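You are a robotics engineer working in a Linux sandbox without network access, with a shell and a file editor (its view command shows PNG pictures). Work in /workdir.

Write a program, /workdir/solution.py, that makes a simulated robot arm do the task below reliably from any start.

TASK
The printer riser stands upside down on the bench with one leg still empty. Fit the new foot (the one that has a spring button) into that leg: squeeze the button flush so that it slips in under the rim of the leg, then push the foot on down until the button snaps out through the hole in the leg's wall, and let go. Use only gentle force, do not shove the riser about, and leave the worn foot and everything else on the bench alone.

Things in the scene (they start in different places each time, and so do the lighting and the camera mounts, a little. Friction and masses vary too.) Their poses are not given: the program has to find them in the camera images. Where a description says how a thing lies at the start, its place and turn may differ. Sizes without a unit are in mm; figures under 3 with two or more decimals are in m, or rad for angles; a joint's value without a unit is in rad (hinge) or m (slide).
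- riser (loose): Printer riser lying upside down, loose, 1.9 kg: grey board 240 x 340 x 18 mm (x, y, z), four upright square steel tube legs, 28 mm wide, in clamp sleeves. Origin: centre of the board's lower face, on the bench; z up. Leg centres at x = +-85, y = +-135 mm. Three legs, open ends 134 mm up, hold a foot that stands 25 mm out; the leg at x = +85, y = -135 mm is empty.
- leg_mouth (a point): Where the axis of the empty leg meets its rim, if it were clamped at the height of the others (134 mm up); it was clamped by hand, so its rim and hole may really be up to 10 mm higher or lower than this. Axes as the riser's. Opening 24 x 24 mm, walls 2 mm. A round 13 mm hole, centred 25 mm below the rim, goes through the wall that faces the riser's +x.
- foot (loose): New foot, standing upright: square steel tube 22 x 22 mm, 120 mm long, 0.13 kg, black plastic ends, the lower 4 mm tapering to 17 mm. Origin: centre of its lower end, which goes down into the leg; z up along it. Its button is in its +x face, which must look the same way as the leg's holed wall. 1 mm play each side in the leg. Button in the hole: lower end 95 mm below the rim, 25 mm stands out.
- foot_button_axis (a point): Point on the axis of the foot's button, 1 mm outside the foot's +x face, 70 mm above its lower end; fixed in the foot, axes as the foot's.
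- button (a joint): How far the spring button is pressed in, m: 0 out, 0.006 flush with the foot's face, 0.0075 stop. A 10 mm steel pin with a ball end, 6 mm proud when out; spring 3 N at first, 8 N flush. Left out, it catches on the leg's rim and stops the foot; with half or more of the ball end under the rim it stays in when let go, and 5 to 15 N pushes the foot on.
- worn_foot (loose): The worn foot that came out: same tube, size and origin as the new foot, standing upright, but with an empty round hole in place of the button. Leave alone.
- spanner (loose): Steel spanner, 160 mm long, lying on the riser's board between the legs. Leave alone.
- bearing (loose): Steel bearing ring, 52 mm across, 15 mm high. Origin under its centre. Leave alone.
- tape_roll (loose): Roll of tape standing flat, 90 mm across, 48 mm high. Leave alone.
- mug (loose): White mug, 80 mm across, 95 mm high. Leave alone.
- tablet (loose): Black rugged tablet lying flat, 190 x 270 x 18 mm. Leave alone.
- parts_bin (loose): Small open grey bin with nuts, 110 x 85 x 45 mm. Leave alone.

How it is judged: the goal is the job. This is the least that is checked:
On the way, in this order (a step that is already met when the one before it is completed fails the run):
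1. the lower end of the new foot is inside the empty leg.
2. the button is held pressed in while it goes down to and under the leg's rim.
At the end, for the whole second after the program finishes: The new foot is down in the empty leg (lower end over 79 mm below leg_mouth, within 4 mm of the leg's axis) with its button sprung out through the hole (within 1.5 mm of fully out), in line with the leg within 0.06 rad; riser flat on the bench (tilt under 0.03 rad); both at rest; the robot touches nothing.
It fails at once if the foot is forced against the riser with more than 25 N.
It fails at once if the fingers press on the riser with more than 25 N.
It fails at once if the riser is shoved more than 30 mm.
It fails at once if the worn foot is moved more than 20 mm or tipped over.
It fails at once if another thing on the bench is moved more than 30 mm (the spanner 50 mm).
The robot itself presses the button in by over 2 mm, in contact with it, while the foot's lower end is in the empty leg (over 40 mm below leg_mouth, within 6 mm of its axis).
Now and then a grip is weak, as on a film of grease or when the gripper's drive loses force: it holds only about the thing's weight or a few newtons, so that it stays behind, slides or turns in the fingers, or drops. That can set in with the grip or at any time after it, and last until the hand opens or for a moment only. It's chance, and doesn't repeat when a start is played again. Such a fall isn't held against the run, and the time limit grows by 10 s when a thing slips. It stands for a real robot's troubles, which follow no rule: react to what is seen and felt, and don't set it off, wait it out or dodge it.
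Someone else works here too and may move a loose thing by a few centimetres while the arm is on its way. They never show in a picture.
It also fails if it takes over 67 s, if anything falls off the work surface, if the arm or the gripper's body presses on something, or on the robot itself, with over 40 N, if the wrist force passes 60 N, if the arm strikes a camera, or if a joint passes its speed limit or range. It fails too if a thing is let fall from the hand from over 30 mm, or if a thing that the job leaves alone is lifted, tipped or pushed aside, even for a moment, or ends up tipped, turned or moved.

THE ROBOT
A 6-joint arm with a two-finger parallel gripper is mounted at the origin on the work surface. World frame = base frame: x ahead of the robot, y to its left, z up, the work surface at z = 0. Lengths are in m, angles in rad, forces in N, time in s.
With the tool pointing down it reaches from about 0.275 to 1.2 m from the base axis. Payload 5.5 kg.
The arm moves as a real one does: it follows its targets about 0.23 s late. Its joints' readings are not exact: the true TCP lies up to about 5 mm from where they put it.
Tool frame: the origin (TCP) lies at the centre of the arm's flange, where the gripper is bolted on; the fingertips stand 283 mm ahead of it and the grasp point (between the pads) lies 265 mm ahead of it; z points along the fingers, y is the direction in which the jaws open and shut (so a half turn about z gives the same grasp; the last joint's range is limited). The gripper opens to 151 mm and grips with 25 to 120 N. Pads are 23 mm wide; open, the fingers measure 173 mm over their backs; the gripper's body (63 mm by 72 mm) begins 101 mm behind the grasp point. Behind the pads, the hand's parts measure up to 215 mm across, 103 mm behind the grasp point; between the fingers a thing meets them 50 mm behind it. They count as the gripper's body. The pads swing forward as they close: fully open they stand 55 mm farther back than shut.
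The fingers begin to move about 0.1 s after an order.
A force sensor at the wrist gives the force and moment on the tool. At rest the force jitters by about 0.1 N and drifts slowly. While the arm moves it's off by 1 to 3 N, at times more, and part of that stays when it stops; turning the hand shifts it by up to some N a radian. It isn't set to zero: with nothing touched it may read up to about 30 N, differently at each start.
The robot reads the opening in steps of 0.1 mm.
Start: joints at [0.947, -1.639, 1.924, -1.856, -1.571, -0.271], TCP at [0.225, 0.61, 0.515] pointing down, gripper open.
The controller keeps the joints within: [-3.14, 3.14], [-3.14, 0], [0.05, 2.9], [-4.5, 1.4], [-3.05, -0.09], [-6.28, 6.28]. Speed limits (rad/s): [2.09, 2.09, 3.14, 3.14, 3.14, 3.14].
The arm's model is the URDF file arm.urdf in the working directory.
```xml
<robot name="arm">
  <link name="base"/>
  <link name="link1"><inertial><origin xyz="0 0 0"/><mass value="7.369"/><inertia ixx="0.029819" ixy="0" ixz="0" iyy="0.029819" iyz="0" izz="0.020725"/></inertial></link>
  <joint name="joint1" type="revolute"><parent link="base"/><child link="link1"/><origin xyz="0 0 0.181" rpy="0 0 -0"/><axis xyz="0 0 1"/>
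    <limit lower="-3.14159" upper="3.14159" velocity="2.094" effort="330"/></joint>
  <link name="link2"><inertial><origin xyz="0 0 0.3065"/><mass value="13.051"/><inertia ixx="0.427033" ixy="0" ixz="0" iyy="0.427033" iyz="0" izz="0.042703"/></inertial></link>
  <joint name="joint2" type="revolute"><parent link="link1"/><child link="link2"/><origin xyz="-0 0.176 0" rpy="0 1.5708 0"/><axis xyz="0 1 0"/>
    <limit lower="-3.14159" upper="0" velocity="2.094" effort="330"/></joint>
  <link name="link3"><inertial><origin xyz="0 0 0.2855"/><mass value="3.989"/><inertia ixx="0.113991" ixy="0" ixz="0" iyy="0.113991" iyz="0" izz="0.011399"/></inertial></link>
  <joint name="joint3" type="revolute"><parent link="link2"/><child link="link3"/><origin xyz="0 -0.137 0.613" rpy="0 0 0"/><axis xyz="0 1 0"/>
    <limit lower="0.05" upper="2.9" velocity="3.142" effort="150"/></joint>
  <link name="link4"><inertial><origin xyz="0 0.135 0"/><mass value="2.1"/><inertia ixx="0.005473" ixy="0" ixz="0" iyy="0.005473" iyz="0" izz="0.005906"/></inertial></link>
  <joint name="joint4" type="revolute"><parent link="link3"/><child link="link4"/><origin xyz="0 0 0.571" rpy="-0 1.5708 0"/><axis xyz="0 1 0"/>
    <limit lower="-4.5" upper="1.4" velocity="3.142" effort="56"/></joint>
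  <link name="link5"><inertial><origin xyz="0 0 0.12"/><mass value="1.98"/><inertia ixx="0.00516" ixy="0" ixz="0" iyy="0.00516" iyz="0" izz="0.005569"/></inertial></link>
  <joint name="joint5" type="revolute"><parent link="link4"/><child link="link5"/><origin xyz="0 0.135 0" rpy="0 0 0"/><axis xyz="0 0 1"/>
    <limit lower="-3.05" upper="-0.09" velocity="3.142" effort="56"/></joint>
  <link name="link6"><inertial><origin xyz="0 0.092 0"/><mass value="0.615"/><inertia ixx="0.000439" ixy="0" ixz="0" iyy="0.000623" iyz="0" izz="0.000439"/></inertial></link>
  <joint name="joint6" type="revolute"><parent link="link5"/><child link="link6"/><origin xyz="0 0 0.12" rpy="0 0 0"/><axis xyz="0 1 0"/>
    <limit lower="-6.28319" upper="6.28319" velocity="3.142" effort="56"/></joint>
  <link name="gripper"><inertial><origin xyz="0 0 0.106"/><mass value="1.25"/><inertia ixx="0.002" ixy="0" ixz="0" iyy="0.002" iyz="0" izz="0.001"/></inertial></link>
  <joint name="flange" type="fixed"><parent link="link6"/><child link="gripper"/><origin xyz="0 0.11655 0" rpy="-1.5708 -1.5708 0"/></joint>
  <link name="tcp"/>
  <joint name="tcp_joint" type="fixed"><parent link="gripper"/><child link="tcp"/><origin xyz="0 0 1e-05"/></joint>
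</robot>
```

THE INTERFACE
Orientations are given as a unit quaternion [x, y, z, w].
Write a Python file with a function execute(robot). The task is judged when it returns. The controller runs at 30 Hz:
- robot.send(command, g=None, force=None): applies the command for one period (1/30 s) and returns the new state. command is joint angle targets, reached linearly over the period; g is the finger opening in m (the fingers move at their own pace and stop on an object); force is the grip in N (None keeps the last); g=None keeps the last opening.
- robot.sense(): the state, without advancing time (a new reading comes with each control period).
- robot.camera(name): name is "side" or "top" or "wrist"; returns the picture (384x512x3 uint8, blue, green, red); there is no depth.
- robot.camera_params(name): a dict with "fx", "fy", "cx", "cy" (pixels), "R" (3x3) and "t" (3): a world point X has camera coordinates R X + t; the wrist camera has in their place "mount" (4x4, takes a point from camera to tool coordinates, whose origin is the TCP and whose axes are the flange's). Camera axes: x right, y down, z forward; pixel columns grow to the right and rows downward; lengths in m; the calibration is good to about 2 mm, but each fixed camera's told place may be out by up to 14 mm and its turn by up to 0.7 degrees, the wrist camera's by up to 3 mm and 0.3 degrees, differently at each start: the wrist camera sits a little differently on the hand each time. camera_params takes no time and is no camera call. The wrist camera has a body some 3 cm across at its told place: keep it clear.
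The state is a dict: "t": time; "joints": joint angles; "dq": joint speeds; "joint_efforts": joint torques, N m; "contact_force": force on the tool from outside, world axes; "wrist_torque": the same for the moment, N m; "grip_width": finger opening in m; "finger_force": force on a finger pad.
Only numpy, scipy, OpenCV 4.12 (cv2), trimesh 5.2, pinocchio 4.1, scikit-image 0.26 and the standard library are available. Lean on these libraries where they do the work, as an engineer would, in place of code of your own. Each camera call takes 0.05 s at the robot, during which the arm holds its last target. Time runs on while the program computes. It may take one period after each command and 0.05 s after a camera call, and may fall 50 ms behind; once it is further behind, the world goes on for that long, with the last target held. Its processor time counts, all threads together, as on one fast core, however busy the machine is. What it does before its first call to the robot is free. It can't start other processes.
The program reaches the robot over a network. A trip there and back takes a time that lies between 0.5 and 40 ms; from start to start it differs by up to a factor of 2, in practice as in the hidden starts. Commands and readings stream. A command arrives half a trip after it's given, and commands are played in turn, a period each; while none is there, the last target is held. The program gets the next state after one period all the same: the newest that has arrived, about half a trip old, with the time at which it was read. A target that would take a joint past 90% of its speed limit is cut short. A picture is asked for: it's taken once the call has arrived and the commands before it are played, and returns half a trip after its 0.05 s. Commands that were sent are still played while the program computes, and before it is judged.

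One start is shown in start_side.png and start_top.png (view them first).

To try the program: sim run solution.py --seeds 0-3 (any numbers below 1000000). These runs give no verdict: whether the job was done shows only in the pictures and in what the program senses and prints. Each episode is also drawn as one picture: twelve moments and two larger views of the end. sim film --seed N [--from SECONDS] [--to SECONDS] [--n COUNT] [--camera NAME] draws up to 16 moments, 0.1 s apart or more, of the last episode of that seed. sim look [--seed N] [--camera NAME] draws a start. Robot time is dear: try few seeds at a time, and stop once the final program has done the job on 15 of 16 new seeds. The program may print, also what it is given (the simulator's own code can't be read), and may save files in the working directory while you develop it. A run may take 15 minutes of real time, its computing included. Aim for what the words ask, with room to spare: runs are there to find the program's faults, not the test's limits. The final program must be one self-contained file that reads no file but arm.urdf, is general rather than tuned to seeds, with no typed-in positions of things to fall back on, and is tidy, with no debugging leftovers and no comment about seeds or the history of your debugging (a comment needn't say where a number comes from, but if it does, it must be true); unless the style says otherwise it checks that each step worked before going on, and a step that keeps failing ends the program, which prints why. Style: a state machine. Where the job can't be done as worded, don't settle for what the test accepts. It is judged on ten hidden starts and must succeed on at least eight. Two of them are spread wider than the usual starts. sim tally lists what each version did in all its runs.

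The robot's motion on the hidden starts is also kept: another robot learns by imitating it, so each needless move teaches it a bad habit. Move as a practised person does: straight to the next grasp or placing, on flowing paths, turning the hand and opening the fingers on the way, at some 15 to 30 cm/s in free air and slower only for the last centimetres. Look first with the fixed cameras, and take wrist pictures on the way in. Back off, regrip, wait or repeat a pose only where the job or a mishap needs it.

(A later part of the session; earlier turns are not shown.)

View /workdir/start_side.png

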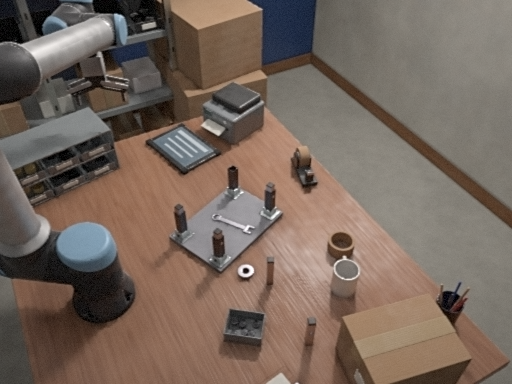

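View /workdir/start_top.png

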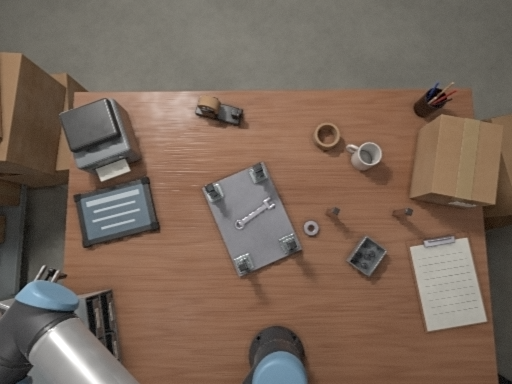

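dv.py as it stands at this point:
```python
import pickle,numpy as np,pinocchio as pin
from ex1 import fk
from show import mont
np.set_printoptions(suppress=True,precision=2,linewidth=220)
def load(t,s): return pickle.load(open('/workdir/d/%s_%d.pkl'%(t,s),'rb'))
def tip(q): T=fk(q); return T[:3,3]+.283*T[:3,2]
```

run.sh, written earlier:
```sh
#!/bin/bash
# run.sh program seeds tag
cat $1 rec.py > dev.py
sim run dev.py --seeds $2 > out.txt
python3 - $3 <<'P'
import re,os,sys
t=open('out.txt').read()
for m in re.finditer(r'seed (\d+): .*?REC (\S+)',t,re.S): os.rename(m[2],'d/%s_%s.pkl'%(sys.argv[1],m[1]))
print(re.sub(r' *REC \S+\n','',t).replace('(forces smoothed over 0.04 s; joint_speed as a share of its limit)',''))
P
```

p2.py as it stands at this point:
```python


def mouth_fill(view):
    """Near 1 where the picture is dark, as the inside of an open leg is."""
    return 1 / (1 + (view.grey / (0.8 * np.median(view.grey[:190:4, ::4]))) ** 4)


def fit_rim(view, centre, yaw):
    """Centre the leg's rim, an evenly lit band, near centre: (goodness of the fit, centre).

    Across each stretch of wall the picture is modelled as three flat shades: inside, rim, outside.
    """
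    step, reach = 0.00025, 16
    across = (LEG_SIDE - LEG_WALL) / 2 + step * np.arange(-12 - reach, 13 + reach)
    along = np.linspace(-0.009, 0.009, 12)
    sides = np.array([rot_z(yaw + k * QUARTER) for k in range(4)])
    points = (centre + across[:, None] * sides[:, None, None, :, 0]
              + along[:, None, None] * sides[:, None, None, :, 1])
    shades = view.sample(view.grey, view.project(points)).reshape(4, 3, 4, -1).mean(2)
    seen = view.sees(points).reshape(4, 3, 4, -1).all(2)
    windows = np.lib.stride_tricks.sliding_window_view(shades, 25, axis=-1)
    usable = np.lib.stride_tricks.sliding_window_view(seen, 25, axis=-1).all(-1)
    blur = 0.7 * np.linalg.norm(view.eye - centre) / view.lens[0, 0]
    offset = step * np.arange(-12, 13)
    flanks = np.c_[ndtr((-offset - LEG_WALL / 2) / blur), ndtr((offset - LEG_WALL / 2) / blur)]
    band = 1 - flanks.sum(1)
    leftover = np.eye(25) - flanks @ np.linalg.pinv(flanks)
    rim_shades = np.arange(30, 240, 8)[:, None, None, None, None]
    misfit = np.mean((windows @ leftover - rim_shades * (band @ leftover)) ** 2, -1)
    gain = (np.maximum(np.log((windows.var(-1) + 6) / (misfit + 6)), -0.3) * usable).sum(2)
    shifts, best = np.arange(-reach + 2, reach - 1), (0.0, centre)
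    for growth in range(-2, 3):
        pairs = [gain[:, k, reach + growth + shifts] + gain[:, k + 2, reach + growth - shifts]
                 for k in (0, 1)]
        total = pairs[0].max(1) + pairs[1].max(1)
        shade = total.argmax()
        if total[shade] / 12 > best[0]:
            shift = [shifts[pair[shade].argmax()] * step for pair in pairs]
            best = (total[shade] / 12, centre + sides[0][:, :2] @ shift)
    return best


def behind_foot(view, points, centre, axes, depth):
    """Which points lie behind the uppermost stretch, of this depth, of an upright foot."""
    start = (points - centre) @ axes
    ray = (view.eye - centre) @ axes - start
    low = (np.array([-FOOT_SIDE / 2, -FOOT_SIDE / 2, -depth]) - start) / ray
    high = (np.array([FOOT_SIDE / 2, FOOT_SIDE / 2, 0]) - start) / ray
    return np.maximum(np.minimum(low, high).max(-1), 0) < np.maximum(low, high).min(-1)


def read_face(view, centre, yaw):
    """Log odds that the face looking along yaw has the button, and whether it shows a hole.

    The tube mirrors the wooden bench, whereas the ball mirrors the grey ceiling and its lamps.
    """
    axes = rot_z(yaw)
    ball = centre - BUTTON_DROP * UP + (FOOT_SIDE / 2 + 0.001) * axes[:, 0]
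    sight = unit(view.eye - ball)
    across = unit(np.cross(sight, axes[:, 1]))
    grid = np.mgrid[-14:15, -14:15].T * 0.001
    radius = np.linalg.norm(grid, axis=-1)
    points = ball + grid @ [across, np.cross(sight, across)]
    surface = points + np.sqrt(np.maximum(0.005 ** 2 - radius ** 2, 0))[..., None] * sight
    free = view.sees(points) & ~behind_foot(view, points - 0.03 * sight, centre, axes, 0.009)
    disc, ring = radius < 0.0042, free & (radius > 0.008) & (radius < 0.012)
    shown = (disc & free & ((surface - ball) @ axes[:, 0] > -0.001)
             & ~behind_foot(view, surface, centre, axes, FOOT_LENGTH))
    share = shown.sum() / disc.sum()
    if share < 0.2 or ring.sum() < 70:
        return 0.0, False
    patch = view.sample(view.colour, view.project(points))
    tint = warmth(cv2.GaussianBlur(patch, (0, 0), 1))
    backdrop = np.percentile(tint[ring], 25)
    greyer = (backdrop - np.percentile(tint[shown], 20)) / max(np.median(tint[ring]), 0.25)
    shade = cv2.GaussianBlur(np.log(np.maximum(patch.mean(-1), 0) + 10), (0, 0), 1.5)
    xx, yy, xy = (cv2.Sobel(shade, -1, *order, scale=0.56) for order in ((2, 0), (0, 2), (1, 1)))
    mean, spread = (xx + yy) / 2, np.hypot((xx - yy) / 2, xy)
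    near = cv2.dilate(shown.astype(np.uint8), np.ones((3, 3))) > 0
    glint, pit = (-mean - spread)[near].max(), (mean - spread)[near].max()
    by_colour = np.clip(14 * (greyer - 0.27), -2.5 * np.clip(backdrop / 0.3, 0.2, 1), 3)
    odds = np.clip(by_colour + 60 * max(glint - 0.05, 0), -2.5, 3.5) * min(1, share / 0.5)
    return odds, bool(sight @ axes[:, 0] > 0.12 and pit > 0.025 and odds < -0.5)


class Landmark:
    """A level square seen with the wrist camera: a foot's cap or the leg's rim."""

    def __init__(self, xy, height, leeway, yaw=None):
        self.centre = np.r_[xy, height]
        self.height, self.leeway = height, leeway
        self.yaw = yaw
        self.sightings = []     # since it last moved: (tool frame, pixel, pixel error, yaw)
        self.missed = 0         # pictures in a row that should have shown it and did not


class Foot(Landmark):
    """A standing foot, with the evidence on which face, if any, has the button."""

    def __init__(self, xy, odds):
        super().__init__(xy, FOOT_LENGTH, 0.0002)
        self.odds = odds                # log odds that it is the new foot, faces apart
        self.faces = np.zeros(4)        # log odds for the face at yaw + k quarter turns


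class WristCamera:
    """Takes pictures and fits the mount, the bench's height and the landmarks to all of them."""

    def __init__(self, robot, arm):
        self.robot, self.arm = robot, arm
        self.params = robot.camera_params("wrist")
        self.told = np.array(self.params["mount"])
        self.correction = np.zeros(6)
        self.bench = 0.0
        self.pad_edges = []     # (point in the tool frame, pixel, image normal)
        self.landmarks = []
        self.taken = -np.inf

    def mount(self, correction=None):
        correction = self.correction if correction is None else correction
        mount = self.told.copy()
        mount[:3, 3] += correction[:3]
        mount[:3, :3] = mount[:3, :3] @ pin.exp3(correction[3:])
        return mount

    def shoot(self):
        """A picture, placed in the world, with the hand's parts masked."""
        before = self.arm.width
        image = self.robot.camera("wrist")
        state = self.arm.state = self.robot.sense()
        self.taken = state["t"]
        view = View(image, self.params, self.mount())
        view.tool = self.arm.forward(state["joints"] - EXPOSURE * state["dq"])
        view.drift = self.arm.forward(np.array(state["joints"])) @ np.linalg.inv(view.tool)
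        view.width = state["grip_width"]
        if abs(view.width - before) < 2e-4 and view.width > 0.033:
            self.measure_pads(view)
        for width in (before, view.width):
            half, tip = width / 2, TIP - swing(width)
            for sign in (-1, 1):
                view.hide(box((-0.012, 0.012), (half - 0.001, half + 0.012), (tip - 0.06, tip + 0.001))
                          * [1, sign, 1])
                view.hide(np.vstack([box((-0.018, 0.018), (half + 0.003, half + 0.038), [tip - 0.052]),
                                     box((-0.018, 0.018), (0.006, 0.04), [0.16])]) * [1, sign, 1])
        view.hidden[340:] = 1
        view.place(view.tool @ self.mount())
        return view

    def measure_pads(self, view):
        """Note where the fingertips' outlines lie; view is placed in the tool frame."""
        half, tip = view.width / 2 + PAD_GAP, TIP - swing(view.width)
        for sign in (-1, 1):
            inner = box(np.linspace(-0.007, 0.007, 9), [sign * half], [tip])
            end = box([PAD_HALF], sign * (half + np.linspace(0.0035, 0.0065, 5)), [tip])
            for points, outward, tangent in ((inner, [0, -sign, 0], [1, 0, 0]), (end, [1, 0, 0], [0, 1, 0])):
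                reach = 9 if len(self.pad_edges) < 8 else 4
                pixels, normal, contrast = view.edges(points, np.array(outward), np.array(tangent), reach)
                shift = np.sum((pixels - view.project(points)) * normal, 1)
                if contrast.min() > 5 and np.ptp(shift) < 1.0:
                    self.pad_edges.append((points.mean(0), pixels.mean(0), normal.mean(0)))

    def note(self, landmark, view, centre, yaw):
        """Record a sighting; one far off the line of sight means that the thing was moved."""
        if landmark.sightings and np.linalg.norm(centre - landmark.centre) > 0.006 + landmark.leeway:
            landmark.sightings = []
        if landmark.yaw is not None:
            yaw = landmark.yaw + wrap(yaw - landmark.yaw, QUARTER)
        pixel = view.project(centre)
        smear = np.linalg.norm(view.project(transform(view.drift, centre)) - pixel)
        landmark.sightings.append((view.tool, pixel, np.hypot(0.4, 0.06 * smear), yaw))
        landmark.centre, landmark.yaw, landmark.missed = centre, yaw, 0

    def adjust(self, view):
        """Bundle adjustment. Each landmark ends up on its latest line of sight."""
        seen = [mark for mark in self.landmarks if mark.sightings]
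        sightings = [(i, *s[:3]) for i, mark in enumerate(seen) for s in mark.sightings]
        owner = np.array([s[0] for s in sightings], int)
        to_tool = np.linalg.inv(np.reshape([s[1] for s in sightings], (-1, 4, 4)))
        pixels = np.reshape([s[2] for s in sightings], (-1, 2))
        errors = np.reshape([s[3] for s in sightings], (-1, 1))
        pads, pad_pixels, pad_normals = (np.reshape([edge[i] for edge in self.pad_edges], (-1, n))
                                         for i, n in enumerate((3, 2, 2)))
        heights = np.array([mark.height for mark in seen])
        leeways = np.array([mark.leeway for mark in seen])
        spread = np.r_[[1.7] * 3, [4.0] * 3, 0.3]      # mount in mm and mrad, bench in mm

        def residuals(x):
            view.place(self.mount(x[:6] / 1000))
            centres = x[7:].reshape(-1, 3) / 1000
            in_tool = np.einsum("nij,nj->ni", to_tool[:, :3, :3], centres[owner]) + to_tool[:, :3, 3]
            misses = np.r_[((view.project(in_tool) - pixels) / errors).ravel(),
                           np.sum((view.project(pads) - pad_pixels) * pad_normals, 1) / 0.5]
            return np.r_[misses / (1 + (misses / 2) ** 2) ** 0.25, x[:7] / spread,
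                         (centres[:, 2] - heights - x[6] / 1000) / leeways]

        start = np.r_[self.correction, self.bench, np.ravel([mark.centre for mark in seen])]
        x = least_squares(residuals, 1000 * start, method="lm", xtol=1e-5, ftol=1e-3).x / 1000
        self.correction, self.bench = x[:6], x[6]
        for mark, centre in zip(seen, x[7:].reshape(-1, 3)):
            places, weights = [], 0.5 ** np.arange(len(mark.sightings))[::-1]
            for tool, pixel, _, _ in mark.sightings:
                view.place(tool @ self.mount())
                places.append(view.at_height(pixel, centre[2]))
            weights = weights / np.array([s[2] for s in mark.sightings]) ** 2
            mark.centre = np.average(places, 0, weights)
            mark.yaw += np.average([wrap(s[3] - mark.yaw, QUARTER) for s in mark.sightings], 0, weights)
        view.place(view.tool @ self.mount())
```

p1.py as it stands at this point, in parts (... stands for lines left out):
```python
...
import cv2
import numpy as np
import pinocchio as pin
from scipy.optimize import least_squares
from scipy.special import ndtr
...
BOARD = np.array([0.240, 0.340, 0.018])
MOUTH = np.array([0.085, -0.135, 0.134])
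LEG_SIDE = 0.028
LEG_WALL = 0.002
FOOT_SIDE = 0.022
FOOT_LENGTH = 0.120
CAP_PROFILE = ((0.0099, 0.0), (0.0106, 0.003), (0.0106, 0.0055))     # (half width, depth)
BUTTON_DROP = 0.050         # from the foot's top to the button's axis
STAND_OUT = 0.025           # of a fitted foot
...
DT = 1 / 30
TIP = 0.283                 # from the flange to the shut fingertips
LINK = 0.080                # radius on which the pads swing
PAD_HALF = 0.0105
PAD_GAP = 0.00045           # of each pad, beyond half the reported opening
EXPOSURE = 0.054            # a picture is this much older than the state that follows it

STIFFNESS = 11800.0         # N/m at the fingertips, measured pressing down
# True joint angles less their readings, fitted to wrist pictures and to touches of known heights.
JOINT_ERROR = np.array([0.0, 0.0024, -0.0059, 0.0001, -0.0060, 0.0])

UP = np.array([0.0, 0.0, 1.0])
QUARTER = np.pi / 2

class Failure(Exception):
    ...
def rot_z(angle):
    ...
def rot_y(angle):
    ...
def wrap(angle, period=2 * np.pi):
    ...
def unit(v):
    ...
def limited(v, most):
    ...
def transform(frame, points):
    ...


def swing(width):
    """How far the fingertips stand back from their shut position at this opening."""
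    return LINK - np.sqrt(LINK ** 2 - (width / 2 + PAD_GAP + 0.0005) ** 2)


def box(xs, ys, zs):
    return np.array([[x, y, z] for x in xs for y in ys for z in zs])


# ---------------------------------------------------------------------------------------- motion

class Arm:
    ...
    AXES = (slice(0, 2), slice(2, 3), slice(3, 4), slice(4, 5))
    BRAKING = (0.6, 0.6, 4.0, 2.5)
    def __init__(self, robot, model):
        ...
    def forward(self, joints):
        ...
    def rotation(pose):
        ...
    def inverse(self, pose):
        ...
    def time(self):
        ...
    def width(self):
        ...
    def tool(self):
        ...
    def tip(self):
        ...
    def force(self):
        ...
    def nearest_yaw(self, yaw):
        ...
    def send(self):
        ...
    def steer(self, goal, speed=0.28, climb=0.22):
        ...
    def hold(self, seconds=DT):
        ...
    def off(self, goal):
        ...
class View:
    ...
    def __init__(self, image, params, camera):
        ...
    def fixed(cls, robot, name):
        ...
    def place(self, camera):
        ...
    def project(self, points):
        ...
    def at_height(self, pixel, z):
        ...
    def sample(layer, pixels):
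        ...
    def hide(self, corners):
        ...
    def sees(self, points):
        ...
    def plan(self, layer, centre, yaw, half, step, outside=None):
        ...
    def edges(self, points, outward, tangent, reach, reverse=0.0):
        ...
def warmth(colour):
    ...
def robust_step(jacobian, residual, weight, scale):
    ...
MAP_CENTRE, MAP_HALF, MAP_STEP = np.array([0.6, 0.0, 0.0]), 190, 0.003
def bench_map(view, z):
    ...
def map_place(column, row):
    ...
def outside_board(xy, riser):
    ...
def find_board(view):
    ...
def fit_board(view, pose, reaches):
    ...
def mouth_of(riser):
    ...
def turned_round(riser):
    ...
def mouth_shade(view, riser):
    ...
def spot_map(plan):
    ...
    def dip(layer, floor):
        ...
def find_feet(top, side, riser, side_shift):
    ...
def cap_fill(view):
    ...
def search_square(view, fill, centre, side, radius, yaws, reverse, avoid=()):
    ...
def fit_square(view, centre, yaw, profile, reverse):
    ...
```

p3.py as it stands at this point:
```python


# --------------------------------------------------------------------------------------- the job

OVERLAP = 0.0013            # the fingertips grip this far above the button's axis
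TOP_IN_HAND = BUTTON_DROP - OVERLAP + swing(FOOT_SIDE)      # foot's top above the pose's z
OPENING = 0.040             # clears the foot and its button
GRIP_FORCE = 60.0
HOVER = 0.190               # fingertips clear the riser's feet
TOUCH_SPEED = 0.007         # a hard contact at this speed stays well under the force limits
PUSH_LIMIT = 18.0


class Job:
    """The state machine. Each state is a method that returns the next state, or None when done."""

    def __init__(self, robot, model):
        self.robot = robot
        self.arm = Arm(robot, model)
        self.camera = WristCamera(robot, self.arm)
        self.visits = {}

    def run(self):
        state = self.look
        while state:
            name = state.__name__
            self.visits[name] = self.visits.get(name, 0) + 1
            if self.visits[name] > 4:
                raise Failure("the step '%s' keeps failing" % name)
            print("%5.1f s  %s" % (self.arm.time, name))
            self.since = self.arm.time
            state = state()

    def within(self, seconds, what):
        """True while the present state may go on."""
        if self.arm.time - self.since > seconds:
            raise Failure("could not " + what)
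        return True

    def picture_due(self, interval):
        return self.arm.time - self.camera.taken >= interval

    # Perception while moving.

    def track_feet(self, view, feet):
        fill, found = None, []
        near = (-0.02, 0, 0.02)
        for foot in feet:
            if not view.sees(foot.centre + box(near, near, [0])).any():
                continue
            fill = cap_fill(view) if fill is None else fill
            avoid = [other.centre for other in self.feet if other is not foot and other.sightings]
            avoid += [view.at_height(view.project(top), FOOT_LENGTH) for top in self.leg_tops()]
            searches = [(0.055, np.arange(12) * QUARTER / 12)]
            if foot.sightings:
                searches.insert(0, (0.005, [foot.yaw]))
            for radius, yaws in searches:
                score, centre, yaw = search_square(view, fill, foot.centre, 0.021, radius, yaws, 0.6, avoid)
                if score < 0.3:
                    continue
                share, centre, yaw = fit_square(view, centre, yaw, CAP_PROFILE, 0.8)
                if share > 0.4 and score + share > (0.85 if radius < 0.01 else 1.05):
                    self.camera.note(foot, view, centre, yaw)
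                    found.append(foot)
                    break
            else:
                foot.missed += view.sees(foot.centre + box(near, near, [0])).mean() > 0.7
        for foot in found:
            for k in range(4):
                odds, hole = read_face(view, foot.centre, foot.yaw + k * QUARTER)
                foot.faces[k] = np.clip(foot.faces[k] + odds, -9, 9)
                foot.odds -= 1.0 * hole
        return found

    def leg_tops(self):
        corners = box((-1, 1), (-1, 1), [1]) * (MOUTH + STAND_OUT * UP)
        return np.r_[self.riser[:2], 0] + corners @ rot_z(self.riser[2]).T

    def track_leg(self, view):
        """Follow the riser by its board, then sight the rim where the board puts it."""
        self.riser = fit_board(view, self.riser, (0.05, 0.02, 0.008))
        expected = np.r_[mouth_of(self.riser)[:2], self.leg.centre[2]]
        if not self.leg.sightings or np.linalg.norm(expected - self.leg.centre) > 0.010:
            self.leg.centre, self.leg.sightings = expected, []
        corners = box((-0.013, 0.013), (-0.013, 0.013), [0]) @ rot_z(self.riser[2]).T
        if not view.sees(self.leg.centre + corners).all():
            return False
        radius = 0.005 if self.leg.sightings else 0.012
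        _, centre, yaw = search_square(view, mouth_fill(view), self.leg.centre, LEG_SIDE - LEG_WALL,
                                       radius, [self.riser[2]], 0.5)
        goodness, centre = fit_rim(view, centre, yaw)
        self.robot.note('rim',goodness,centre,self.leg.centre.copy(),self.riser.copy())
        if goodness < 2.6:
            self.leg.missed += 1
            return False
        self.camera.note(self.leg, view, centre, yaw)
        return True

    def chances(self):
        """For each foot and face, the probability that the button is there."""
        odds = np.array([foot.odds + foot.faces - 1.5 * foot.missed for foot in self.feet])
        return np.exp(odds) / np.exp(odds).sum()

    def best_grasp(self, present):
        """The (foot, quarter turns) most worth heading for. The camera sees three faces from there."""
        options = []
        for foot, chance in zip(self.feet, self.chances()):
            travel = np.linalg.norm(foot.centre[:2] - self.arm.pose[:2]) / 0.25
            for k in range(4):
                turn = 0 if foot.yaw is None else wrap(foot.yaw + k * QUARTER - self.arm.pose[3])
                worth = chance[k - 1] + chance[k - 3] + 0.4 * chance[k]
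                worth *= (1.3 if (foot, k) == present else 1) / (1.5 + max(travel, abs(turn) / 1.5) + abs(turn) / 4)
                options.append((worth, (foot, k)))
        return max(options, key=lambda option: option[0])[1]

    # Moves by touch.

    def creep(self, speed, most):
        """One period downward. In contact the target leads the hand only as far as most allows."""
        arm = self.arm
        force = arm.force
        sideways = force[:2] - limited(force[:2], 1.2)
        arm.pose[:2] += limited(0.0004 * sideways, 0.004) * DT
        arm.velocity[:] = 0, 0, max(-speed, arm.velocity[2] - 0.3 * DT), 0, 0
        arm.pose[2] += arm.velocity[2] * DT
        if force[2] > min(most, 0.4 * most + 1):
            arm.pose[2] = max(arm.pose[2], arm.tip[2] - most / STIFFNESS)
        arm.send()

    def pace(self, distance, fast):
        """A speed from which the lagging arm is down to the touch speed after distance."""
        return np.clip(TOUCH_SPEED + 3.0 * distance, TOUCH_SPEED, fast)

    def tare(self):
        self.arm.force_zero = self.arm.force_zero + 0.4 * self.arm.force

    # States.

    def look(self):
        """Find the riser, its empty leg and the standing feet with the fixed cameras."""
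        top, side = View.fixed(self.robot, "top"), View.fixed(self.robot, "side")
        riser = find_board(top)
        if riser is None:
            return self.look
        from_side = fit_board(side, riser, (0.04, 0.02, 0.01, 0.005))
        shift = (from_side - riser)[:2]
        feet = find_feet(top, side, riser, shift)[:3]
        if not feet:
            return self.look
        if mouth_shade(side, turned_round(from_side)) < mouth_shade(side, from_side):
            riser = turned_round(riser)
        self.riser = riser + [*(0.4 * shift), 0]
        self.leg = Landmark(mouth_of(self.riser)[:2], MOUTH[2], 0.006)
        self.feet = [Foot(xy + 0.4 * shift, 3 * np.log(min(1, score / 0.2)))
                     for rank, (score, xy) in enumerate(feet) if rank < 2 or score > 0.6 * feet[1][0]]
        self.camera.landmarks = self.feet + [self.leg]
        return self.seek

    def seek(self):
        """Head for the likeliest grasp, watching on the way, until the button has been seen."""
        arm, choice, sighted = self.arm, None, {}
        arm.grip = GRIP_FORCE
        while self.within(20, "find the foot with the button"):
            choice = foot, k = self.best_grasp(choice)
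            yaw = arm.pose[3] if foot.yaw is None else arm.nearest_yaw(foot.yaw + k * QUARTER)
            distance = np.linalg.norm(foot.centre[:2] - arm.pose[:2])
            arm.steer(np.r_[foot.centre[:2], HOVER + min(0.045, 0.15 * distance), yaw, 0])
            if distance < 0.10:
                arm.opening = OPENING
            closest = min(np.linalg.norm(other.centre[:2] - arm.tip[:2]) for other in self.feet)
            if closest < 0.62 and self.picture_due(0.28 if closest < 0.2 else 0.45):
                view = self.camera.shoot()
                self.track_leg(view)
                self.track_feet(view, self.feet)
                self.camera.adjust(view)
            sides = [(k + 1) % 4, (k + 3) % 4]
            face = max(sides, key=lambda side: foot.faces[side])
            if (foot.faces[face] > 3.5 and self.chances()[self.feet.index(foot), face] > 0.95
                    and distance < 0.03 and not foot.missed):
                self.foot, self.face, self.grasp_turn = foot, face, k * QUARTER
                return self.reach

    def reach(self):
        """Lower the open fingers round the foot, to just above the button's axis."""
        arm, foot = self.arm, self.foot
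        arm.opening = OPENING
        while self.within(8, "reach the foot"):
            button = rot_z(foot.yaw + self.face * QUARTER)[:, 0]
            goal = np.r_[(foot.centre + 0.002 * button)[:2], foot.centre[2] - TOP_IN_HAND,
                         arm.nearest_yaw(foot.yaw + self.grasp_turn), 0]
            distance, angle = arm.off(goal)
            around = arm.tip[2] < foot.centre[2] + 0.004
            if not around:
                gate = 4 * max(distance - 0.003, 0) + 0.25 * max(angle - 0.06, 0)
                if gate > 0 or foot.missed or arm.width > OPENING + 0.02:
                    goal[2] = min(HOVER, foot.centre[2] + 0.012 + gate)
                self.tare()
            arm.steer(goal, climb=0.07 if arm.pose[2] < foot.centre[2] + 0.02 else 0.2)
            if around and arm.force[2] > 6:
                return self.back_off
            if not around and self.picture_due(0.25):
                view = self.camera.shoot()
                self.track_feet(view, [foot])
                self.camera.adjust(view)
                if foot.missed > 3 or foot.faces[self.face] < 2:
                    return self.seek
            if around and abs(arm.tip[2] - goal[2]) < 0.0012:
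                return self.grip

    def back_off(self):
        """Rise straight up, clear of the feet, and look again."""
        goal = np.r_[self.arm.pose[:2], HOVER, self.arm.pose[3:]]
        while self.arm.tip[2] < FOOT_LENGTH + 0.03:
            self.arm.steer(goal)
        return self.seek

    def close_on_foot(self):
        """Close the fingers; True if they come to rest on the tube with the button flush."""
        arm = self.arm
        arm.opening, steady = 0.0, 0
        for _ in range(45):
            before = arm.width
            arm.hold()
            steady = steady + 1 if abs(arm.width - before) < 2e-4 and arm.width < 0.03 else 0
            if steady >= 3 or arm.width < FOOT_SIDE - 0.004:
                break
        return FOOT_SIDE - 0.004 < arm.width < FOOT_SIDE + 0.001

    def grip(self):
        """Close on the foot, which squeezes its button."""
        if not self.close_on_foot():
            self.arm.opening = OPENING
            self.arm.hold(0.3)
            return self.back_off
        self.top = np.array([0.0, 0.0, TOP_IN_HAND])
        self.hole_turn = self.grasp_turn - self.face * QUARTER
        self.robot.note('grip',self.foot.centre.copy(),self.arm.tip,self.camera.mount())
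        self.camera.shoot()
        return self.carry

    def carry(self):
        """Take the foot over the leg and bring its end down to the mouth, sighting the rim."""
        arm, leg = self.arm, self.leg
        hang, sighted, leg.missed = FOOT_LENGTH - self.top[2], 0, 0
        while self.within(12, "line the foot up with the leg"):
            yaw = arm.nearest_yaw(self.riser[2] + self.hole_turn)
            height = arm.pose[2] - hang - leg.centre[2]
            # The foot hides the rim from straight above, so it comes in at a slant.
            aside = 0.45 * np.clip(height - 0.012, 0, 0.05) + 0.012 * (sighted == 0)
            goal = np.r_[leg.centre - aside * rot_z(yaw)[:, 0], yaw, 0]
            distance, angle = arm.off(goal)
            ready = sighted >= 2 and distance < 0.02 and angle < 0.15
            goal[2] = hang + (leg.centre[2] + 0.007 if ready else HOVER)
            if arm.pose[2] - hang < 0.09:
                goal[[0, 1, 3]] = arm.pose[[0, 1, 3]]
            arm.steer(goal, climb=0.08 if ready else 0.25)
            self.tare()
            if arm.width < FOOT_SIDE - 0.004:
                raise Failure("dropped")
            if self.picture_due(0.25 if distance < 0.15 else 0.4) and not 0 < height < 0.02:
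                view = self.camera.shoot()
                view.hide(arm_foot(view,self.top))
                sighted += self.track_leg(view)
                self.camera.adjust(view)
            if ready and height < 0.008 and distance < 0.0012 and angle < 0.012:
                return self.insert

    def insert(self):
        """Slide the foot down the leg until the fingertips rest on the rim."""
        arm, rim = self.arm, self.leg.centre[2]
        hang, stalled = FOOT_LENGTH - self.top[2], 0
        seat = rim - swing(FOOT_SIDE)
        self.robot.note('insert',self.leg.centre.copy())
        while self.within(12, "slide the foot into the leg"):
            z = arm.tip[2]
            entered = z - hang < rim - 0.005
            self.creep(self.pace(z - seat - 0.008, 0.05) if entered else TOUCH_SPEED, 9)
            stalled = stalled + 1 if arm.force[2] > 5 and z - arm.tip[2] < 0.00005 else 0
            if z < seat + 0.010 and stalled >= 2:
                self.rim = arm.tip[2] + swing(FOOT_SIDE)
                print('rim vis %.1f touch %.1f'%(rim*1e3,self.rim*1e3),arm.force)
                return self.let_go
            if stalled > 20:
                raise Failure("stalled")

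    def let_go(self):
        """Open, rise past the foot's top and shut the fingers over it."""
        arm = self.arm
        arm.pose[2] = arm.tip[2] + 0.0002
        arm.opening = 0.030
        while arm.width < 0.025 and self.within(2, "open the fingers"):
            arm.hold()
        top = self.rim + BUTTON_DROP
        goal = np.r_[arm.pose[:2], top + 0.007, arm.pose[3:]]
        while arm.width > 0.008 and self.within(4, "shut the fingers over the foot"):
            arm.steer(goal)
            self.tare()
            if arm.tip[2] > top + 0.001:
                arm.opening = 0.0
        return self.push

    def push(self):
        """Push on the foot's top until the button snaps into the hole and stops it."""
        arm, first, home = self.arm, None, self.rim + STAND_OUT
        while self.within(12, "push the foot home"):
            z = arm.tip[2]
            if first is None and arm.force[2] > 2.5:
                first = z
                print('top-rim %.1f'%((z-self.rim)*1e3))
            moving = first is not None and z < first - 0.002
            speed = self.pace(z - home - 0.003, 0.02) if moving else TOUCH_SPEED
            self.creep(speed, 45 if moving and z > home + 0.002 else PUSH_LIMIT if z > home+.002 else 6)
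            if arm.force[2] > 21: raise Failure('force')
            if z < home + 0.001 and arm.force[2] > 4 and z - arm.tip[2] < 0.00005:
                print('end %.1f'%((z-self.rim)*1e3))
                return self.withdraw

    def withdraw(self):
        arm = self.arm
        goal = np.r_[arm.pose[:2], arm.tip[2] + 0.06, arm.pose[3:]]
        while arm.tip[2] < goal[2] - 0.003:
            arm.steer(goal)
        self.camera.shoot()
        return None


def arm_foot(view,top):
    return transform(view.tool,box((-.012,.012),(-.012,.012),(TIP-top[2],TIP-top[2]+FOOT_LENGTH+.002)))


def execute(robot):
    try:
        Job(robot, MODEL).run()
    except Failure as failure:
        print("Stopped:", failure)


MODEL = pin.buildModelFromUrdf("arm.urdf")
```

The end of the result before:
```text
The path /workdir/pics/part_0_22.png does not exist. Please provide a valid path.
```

```bash
cd /workdir; python3 - <<'E'
s=open('p2.py').read()
s=s.replace('''        self.pad_edges = []     # (point in the tool frame, pixel, image normal)
''','''        self.pad_edges = []     # (point in the tool frame, pixel, image normal)
        self.pad_widths = []    # the openings at which they were measured
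''')
s=s.replace('''        if abs(view.width - before) < 2e-4 and view.width > 0.033:
''','''        repeats = sum(abs(view.width - width) < 0.005 for width in self.pad_widths)
        if abs(view.width - before) < 2e-4 and view.width > 0.033 and repeats < 5:
            self.pad_widths.append(view.width)
''')
s+='''

class Hold:
    """How the foot sits in the fingers: shifted along the pads, slid down and swung.

    All three are read from the picture rows of the foot's crosswise edges.
    """

    # (x, depth below the top) of the cap's far edge, the cap's near edge and the tube's lower end
    EDGES = np.array([[-0.0099, 0.0], [0.0106, 0.0055], [0.011, FOOT_LENGTH - 0.003]])
    PIVOT = 0.015           # the pads' middle, above the fingertips

    def __init__(self, camera):
        self.camera = camera
        self.shift = self.slide = self.tilt = 0.0
        self.bias = np.zeros(3)
        self.sure = True

    def in_tool(self, points, slide, tilt, shift):
        """Tool coordinates of the foot's points [x, depth]; the other arguments may be arrays."""
        slide, tilt, shift = (np.asarray(a, float)[..., None] for a in (slide, tilt, shift))
        x, down = points[:, 0], points[:, 1] - TOP_IN_HAND + slide + self.PIVOT
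        return np.stack(np.broadcast_arrays(shift + x * np.cos(tilt) + down * np.sin(tilt), 0.0,
                                            TIP - self.PIVOT + down * np.cos(tilt) - x * np.sin(tilt)), -1)

    def point(self, depth, x=0.0):
        return self.in_tool(np.array([[x, depth]]), self.slide, self.tilt, self.shift)[0]

    def corners(self):
        return np.array([self.point(depth, x) + [0, y, 0]
                         for x, y, depth in box((-0.012, 0.012), (-0.012, 0.012), (0, FOOT_LENGTH + 0.002))])

    def edge_strength(self, view):
        """Contrast of crosswise edges down the middle of the picture, per quarter row."""
        view.place(self.camera.mount())
        ends = view.project(np.array([[0, 0, TIP - TOP_IN_HAND], [0, 0, TIP + 0.07]]))
        rows = np.arange(0, view.grey.shape[0], 0.25)
        columns = np.interp(rows, ends[::-1, 1], ends[::-1, 0])[:, None] + np.arange(-8, 9, 2)
        strip = view.sample(view.grey, np.stack(np.broadcast_arrays(columns, rows[:, None]), -1))
        return np.abs(np.median(np.roll(strip, -2, 0) - np.roll(strip, 2, 0), 1))

    def rows(self, view, slide, tilt, shift):
        rows = view.project(self.in_tool(self.EDGES, slide, tilt, shift))[..., 1] + self.bias
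        return np.clip(np.round(4 * rows).astype(int), 0, 4 * view.grey.shape[0] - 1)

    def settle(self, view):
        """Take the picture of a fresh grip as the reference."""
        strength = self.edge_strength(view)
        shifts = np.arange(-0.005, 0.005, 0.0001)
        match = np.sqrt(strength[self.rows(view, 0, 0, shifts)]) @ [1, 0.5, 1]
        self.shift = shifts[match.argmax()]
        near = np.arange(-4, 5)
        self.bias = near[strength[self.rows(view, 0, 0, self.shift)[:, None] + near].argmax(1)] / 4
        view.place(view.tool @ self.camera.mount())

    def update(self, view, end_in_view=True):
        """Follow the foot; it is taken to sit as before unless the picture speaks against that."""
        strength = self.edge_strength(view)
        strength = cv2.dilate(strength / (strength + 5), np.ones((3, 1))).ravel()
        weights = np.array([1.2, 0.8, 1.0 * end_in_view])
        slides = self.slide + np.arange(-0.006, TOP_IN_HAND - self.slide, 0.0005)
        tilts = self.tilt + (np.arange(-0.25, 0.25, 0.005) if end_in_view else np.zeros(1))
        slides, tilts = np.meshgrid(slides, tilts)
        match = strength[self.rows(view, slides, tilts, self.shift)] @ weights / weights.sum()
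        change = np.abs(slides - self.slide), np.abs(tilts - self.tilt)
        cost = 0.12 * (change[0] > 1e-4) + 0.12 * (change[1] > 1e-4) + 3 * change[0] + 1.0 * change[1]
        best = np.unravel_index(np.argmax(match - cost), match.shape)
        self.slide, self.tilt, self.match = slides[best], tilts[best], match[best]
        view.place(view.tool @ self.camera.mount())
        view.hide(transform(view.tool, self.corners()))
'''
open('p2.py','w').write(s)

s=open('p1.py').read()
s=s.replace('''def box(xs''','''TOP_IN_HAND = BUTTON_DROP - OVERLAP + swing(FOOT_SIDE)      # the gripped foot's top above TIP


def box(xs''')
s=s.replace("STIFFNESS =","OVERLAP = 0.0013            # the fingertips grip this far above the button's axis\nSTIFFNESS =")
open('p1.py','w').write(s)

s=open('p3.py').read()
s=s.replace('''OVERLAP = 0.0013            # the fingertips grip this far above the button's axis
TOP_IN_HAND = BUTTON_DROP - OVERLAP + swing(FOOT_SIDE)      # foot's top above the pose's z
''','').replace("TOUCH_SPEED = 0.007","TOUCH_SPEED = 0.006").replace("PUSH_LIMIT = 18.0","PUSH_LIMIT = 16.0")
s=s.replace("if goodness < 2.6:","if goodness < self.rim_bar:")
s=s.replace('''        if mouth_shade(side, turned_round(from_side)) < mouth_shade(side, from_side):
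            riser = turned_round(riser)
''','''        darker = mouth_shade(side, from_side) - mouth_shade(side, turned_round(from_side))
        if darker > 0:
            riser = turned_round(riser)
        self.rim_bar = 2.1 if abs(darker) > 0.3 else 2.7     # a doubtful leg must show a clear rim
''')
a=s.index('    def best_grasp');b=s.index('    # States.')
s=s[:a]+'''    def best_grasp(self, present):
        """The (foot, quarter turns) most worth heading for. The camera sees three faces from there."""
        options = []
        travels = [np.linalg.norm(foot.centre[:2] - self.arm.pose[:2]) / 0.25 for foot in self.feet]
        for foot, chance, travel in zip(self.feet, self.chances(), travels):
            for k in range(4):
                turn = 0 if foot.yaw is None else wrap(foot.yaw + k * QUARTER - self.arm.pose[3])
                worth = chance[k - 1] + chance[k - 3] + 0.2 * chance[k]
                seconds = 0.8 + 3 * (travel - min(travels)) + abs(turn) / 1.8
                options.append((worth / seconds * (1.3 if (foot, k) == present else 1), (foot, k)))
        return max(options, key=lambda option: option[0])[1]

    # Moves by touch.

    def creep(self, slow_from, fast, most, give=True):
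        """One period downward, at touch speed below slow_from. True once the hand is stopped.

        In contact the target leads the hand only by as much as makes the force most.
        """
        arm = self.arm
        force, z = arm.force, arm.tip[2]
        if give:
            arm.pose[:2] += limited(0.0005 * (force[:2] - limited(force[:2], 1.2)), 0.004) * DT
        speed = np.sqrt(TOUCH_SPEED ** 2 + 2 * 0.2 * max(arm.pose[2] - slow_from, 0))
        speed = min(speed, fast, max(-arm.velocity[2], 0) + 0.3 * DT)
        if force[2] > 3:
            speed = TOUCH_SPEED
            arm.pose[2] = max(arm.pose[2], z - most / STIFFNESS + speed * DT)
        else:
            arm.force_zero[2] += 0.03 * force[2]
        arm.velocity[:] = 0, 0, -speed, 0, 0
        arm.pose[2] -= speed * DT
        arm.send()
        self.heights = self.heights[-2:] + [arm.tip[2]]
        return arm.force[2] > 0.65 * most and abs(self.heights[0] - self.heights[-1]) < 0.00012

    def tare(self):
        self.arm.force_zero = self.arm.force_zero + 0.3 * self.arm.force

    def rise(self, z):
        goal = np.r_[self.arm.pose[:2], z, self.arm.pose[3:]]
        while self.arm.tip[2] < z - 0.015:
            self.arm.steer(goal)

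    def open_fingers(self, opening):
        """Take the load off the hand and let go."""
        arm = self.arm
        arm.pose[2], arm.opening = max(arm.pose[2], arm.tip[2]) + 0.0003, opening
        for _ in range(30):
            arm.hold()
            if arm.width > opening - 0.006:
                return
        raise Failure("the fingers do not open")

    def close_fingers(self):
        """Close the fingers; True if they come to rest on the tube with the button flush."""
        arm = self.arm
        arm.opening, steady = 0.0, 0
        for _ in range(45):
            before = arm.width
            arm.hold()
            steady = steady + 1 if abs(arm.width - before) < 2e-4 and arm.width < 0.03 else 0
            if steady >= 2 or self.empty_handed():
                break
        return not self.empty_handed() and arm.width < FOOT_SIDE + 0.001

    def empty_handed(self):
        return self.arm.width < FOOT_SIDE - 0.005

'''+s[b:]
s=s.replace("        self.visits = {}\n","        self.visits = {}\n        self.heights = []       # the hand's last few heights, to tell when it is stopped\n")
a=s.index('    def seek');b=s.index('    def reach')
s=s[:a]+'''    def seek(self):
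        """Head for the likeliest grasp, watching on the way, until the button has been seen."""
        arm, choice = self.arm, None
        arm.grip = GRIP_FORCE
        while self.within(20, "find the foot with the button"):
            choice = foot, k = self.best_grasp(choice)
            chance = self.chances()[self.feet.index(foot)]
            face = max((k + 1) % 4, (k + 3) % 4, key=lambda side: chance[side])
            seen = foot.faces[face] > 3.5 and chance[face] > 0.95 and not foot.missed
            distance = np.linalg.norm(foot.centre[:2] - arm.pose[:2])
            if seen and distance < 0.05:
                self.foot, self.face, self.grasp_turn = foot, face, k * QUARTER
                return self.reach
            yaw = arm.pose[3] if foot.yaw is None else arm.nearest_yaw(foot.yaw + k * QUARTER)
            # The camera sits off the hand's middle and must look past the cap at the far side face.
            peek = 0 if seen else 0.025 * chance[k - 1] / (chance[k - 1] + chance[k - 3])
            place = foot.centre - peek * rot_z(yaw)[:, 1]
            arm.steer(np.r_[place[:2], HOVER + min(0.045, 0.15 * distance), yaw, 0])
            if distance < 0.10:
                arm.opening = OPENING if seen else 0.07
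            closest = min(np.linalg.norm(other.centre[:2] - arm.tip[:2]) for other in self.feet)
            if closest < 0.62 and self.picture_due(0.25 if closest < 0.2 else 0.45):
                view = self.camera.shoot()
                if view.sees(np.r_[self.riser[:2], BOARD[2]]).all():
                    self.track_leg(view)
                self.track_feet(view, self.feet)
                self.camera.adjust(view)

'''+s[b:]
a=s.index('    def back_off');b=s.index('def execute')
s=s[:a]+'''    def back_off(self):
        """Open, rise clear of the feet and look at them afresh."""
        self.open_fingers(OPENING)
        self.rise(HOVER)
        self.foot.sightings = []
        return self.seek

    def grip(self):
        """Close on the foot, which squeezes its button."""
        if not self.close_fingers():
            return self.back_off
        self.hole_turn = self.grasp_turn - self.face * QUARTER
        self.hold = Hold(self.camera)
        self.hold.settle(self.camera.shoot())
        self.robot.note('grip',self.hold.shift,self.hold.bias)
        return self.carry

    def carry(self):
        """Take the foot over the leg and bring its end down to the mouth, sighting the rim."""
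        arm, leg, hold = self.arm, self.leg, self.hold
        sighted = leg.missed = 0
        while self.within(12, "line the foot up with the leg"):
            goal = np.r_[0, 0, 0, arm.nearest_yaw(self.riser[2] + self.hole_turn), -hold.tilt]
            end = arm.rotation(goal) @ (hold.point(FOOT_LENGTH) - TIP * UP)
            height = arm.pose[2] + end[2] - leg.centre[2]
            # The foot hides the rim from straight above, so it comes in at a slant.
            aside = 0.45 * np.clip(height - 0.012, 0, 0.05) + 0.012 * (sighted == 0)
            goal[:2] = (leg.centre - end - aside * rot_z(goal[3])[:, 0])[:2]
            distance, angle = arm.off(goal)
            ready = sighted >= 2 and distance < 0.02 and angle < 0.15
            goal[2] = (leg.centre[2] + 0.005 if ready else HOVER) - end[2]
            if arm.pose[2] + end[2] < 0.09:
                goal[[0, 1, 3]] = arm.pose[[0, 1, 3]]
            arm.steer(goal, climb=0.08 if ready else 0.25)
            self.tare()
            if self.empty_handed():
                return self.search
            if self.picture_due(0.25 if distance < 0.15 else 0.35):
                view = self.camera.shoot()
                hold.update(view)
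                self.robot.note('hold',hold.slide,hold.tilt,hold.match)
                if distance < 0.25:
                    sighted += self.track_leg(view)
                    self.camera.adjust(view)
            if leg.missed > 6:
                self.riser, sighted, leg.missed = turned_round(self.riser), 0, 0
                leg.centre, leg.sightings = mouth_of(self.riser), []
            if ready and arm.tip[2] - goal[2] < 0.004 and distance < 0.0012 and angle < 0.012:
                return self.enter

    def depth(self, along):
        """Height in the world of the point this far below the held foot's top."""
        return transform(self.arm.tool, self.hold.point(along))[2]

    def enter(self):
        """Feel the tapered end into the mouth, giving way sideways."""
        stopped = 0
        while self.depth(FOOT_LENGTH) > self.leg.centre[2] - 0.005:
            stopped = stopped + 1 if self.creep(np.inf, TOUCH_SPEED, 8) else 0
            if self.empty_handed():
                return self.search
            if stopped > 25 or self.arm.time > self.since + 6:
                self.rise(self.arm.tip[2] + 0.04)
                self.leg.sightings = self.leg.sightings[-1:]
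                return self.carry
        return self.slide_in

    def slide_in(self):
        """Slide the foot down the leg until the fingertips, or a loose button, meet the rim."""
        arm, hold = self.arm, self.hold
        while self.within(12, "slide the foot into the leg"):
            self.squeezed = hold.slide < 0.0025
            early = hold.slide + 0.005 if hold.slide > 0.001 else 0
            slow_from = self.leg.centre[2] + early + 0.006
            stopped = self.creep(slow_from, 0.045, 7)
            if self.empty_handed():
                raise Failure('slid out in leg')
            if stopped and arm.tip[2] < slow_from + 0.012:
                self.rim = arm.tip[2] + swing(FOOT_SIDE)
                self.top = self.depth(0)
                print('rim vis %.1f touch %.1f'%(self.leg.centre[2]*1e3,self.rim*1e3),arm.force.round(1),round(hold.slide*1e3,1))
                return self.let_go
            if arm.pose[2] > slow_from + 0.002 and arm.force[2] < 3 and self.picture_due(0.3):
                hold.update(self.camera.shoot(), end_in_view=False)
                self.robot.note('hold',hold.slide,hold.tilt,hold.match)

    def let_go(self):
        """Open, rise past the foot's top and shut the fingers over it."""
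        arm = self.arm
        self.open_fingers(0.030)
        goal = np.r_[arm.pose[:2], self.top + 0.008, arm.pose[3], 0]
        while arm.width > 0.015 and self.within(4, "shut the fingers over the foot"):
            arm.steer(goal)
            self.tare()
            if arm.tip[2] > self.top + 0.001:
                arm.opening = 0.0
        return self.push

    def push(self):
        """Push on the foot's top until the button has snapped into the hole and stops it."""
        arm, stopped = self.arm, 0
        home = self.rim + STAND_OUT
        while self.within(12, "push the foot home"):
            z = arm.tip[2]
            passed = z < self.top - 0.002
            most = PUSH_LIMIT if z > home + 0.002 and self.squeezed else 6
            stopped = stopped + 1 if self.creep(home + 0.002 if passed else np.inf, 0.03, most, False) else 0
            if stopped and z < home + 0.002:
                print('end %.1f'%((z-self.rim)*1e3))
                return self.withdraw
            if stopped > 10:
                self.top = z
                return self.squeeze_again
            if z < home - 0.007:
                raise Failure("the button did not snap into the hole")

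    def squeeze_again(self):
        """The button has caught on the rim: grip the foot at the button where it stands."""
        arm = self.arm
        goal = np.r_[arm.pose[:2], self.top + 0.003, arm.pose[3:]]
        while arm.width < OPENING - 0.004 and self.within(3, "open the fingers"):
            arm.steer(goal)
            if arm.tip[2] > self.top + 0.0005:
                arm.opening = OPENING + 0.002
        goal[2] = self.top - TOP_IN_HAND
        while arm.tip[2] > goal[2] + 0.0008 and self.within(6, "reach the button"):
            arm.steer(goal, climb=0.06)
        if not self.close_fingers():
            raise Failure("the foot in the leg could not be gripped")
        self.hold = Hold(self.camera)
        self.leg.centre[2] = self.top - BUTTON_DROP - 0.004
        return self.slide_in

    def search(self):
        for i in range(3):
            self.arm.hold(.2);self.camera.shoot()
        self.robot.camera('top');self.robot.camera('side')
        raise Failure("dropped")

    def withdraw(self):
        """Take the hand away."""
        goal = np.r_[self.arm.pose[:2], self.arm.tip[2] + 0.06, self.arm.pose[3:]]
        while self.arm.tip[2] < goal[2] - 0.003:
            self.arm.steer(goal)
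        print("The foot is fitted: the button stopped it in the hole.")


'''+s[b:]
open('p3.py','w').write(s)
E
cat p1.py p2.py p3.py > v.py; ./run.sh v.py 20,24-30 d | grep -v drawn
cat > nt.py <<'E'
import sys
from dv import *
for s in sys.argv[2:]:
    o=load(sys.argv[1],int(s));print(s,[(round(n[2][1]*1e3,1),n[2][2]) for n in o['notes'] if n[2][0]=='grip'],' '.join('%.1f/%.0f/%.2f'%(n[2][1]*1e3,n[2][2]*1e3,n[2][3]) for n in o['notes'] if n[2][0]=='hold'),'| rim',[round(float(n[2][1]),1) for n in o['notes'] if n[2][0]=='rim'])
E
python3 nt.py d 20 24 25 26 27 28 29 30
```

```text
seed 20: ran (29.33 s, 0.12 s of it while the program computed)
  peaks : {'wrist_N': 13.61, 'joint_speed': 0.63}; upsets: ['foot was moved 26 mm at 4.2 s']
  printed:
      0.0 s  look
      0.0 s  seek
      9.0 s  reach
     10.7 s  grip
     11.1 s  carry
     16.3 s  enter
     18.2 s  slide_in
    rim vis 136.1 touch 132.5 [-5.8 -1.4 14. ] 0.0
     22.3 s  let_go
     23.4 s  push
    end 22.1
     27.2 s  withdraw
    The foot is fitted: the button stopped it in the hole.
seed 24: ran (23.61 s, 0.12 s of it while the program computed)
  peaks : {'wrist_N': 14.28, 'joint_speed': 0.44}; upsets: ['foot was moved 35 mm at 3.4 s']
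  printed:
      0.0 s  look
      0.0 s  seek
      4.3 s  reach
      6.4 s  grip
      6.8 s  carry
     11.3 s  enter
     13.6 s  slide_in
    rim vis 135.1 touch 135.6 [-5.8 -2.6 14.8] 0.0
     16.6 s  let_go
     17.7 s  push
    end 22.1
     21.5 s  withdraw
    The foot is fitted: the button stopped it in the hole.
seed 25: ran (24.57 s, 0.12 s of it while the program computed)
  peaks : {'wrist_N': 16.71, 'joint_speed': 0.45}
  printed:
      0.0 s  look
      0.0 s  seek
      5.8 s  reach
      7.5 s  grip
      7.8 s  carry
     11.8 s  enter
     13.8 s  slide_in
    rim vis 126.8 touch 124.4 [-5.8  0.5 15.5] 0.0
     17.6 s  let_go
     18.7 s  push
    end 22.1
     22.4 s  withdraw
    The foot is fitted: the button stopped it in the hole.
seed 26: ran (22.84 s, 0.1 s of it while the program computed)
  peaks : {'wrist_N': 12.44, 'joint_speed': 0.5}
  printed:
      0.0 s  look
      0.0 s  seek
      3.6 s  reach
      6.1 s  grip
      6.5 s  carry
     10.4 s  enter
     12.3 s  slide_in
    rim vis 142.3 touch 140.7 [-7.3 -1.6 12.1] 0.0
     15.8 s  let_go
     16.9 s  push
    end 21.9
     20.7 s  withdraw
    The foot is fitted: the button stopped it in the hole.
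seed 27: ran (23.91 s, 0.1 s of it while the program computed)
  peaks : {'wrist_N': 13.21, 'joint_speed': 0.49}; upsets: ['foot was moved 32 mm at 3.6 s']
  printed:
      0.0 s  look
      0.0 s  seek
      5.0 s  reach
      7.6 s  grip
      8.0 s  carry
     12.8 s  enter
     14.7 s  slide_in
    rim vis 137.3 touch 143.0 [-4.8 -1.7 14.4] 0.0
     16.9 s  let_go
     18.0 s  push
    end 22.1
     21.8 s  withdraw
    The foot is fitted: the button stopped it in the hole.
seed 28: ran (22.77 s, 0.19 s of it while the program computed)
  peaks : {'wrist_N': 11.8, 'joint_speed': 0.29}
  printed:
      0.0 s  look
      0.0 s  seek
      3.6 s  reach
      5.7 s  grip
      6.1 s  carry
     10.5 s  enter
     12.4 s  slide_in
    rim vis 126.6 touch 125.4 [-4.4 -1.9 11.9] 0.0
     15.8 s  let_go
     16.9 s  push
    end 22.0
     20.6 s  withdraw
    The foot is fitted: the button stopped it in the hole.
seed 29: ran (26.1 s, 0.12 s of it while the program computed)
  peaks : {'wrist_N': 12.95, 'joint_speed': 0.31}
  printed:
      0.0 s  look
      0.0 s  seek
      4.3 s  reach
      6.3 s  grip
      6.7 s  carry
     11.9 s  enter
     13.8 s  slide_in
    rim vis 135.8 touch 127.0 [-4.1 -2.9 13.9] 0.0
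     19.1 s  let_go
     20.2 s  push
    end 22.1
     23.9 s  withdraw
    The foot is fitted: the button stopped it in the hole.
seed 30: ran (27.17 s, 0.11 s of it while the program computed)
  peaks : {'wrist_N': 13.7, 'joint_speed': 0.65}
  printed:
      0.0 s  look
      0.0 s  seek
      7.2 s  reach
      9.9 s  grip
     10.3 s  carry
     15.2 s  enter
     17.1 s  slide_in
    rim vis 139.9 touch 140.1 [-6.5 -3.  13.9] 0.0
     20.2 s  let_go
     21.3 s  push
    end 22.2
     25.0 s  withdraw
    The foot is fitted: the button stopped it in the hole.
8 run

Traceback (most recent call last):
  File "/workdir/nt.py", line 2, in <module>
    from dv import *
  File "/workdir/dv.py", line 2, in <module>
    from ex1 import fk
  File "/workdir/ex1.py", line 2, in <module>
    M=pin.buildModelFromUrdf('arm.urdf');D=M.createData();F=M.getFrameId('tcp')
  File "/workdir/nt.py", line 4, in <module>
    o=load(sys.argv[1],int(s));print(s,[(round(n[2][1]*1e3,1),n[2][2]) for n in o['notes'] if n[2][0]=='grip'],' '.join('%.1f/%.0f/%.2f'%(n[2][1]*1e3,n[2][2]*1e3,n[2][3]) for n in o['notes'] if n[2][0]=='hold'),'| rim',[round(float(n[2][1]),1) for n in o['notes'] if n[2][0]=='rim'])
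      ^^^^
NameError: name 'load' is not defined. Did you mean: 'float'?
```

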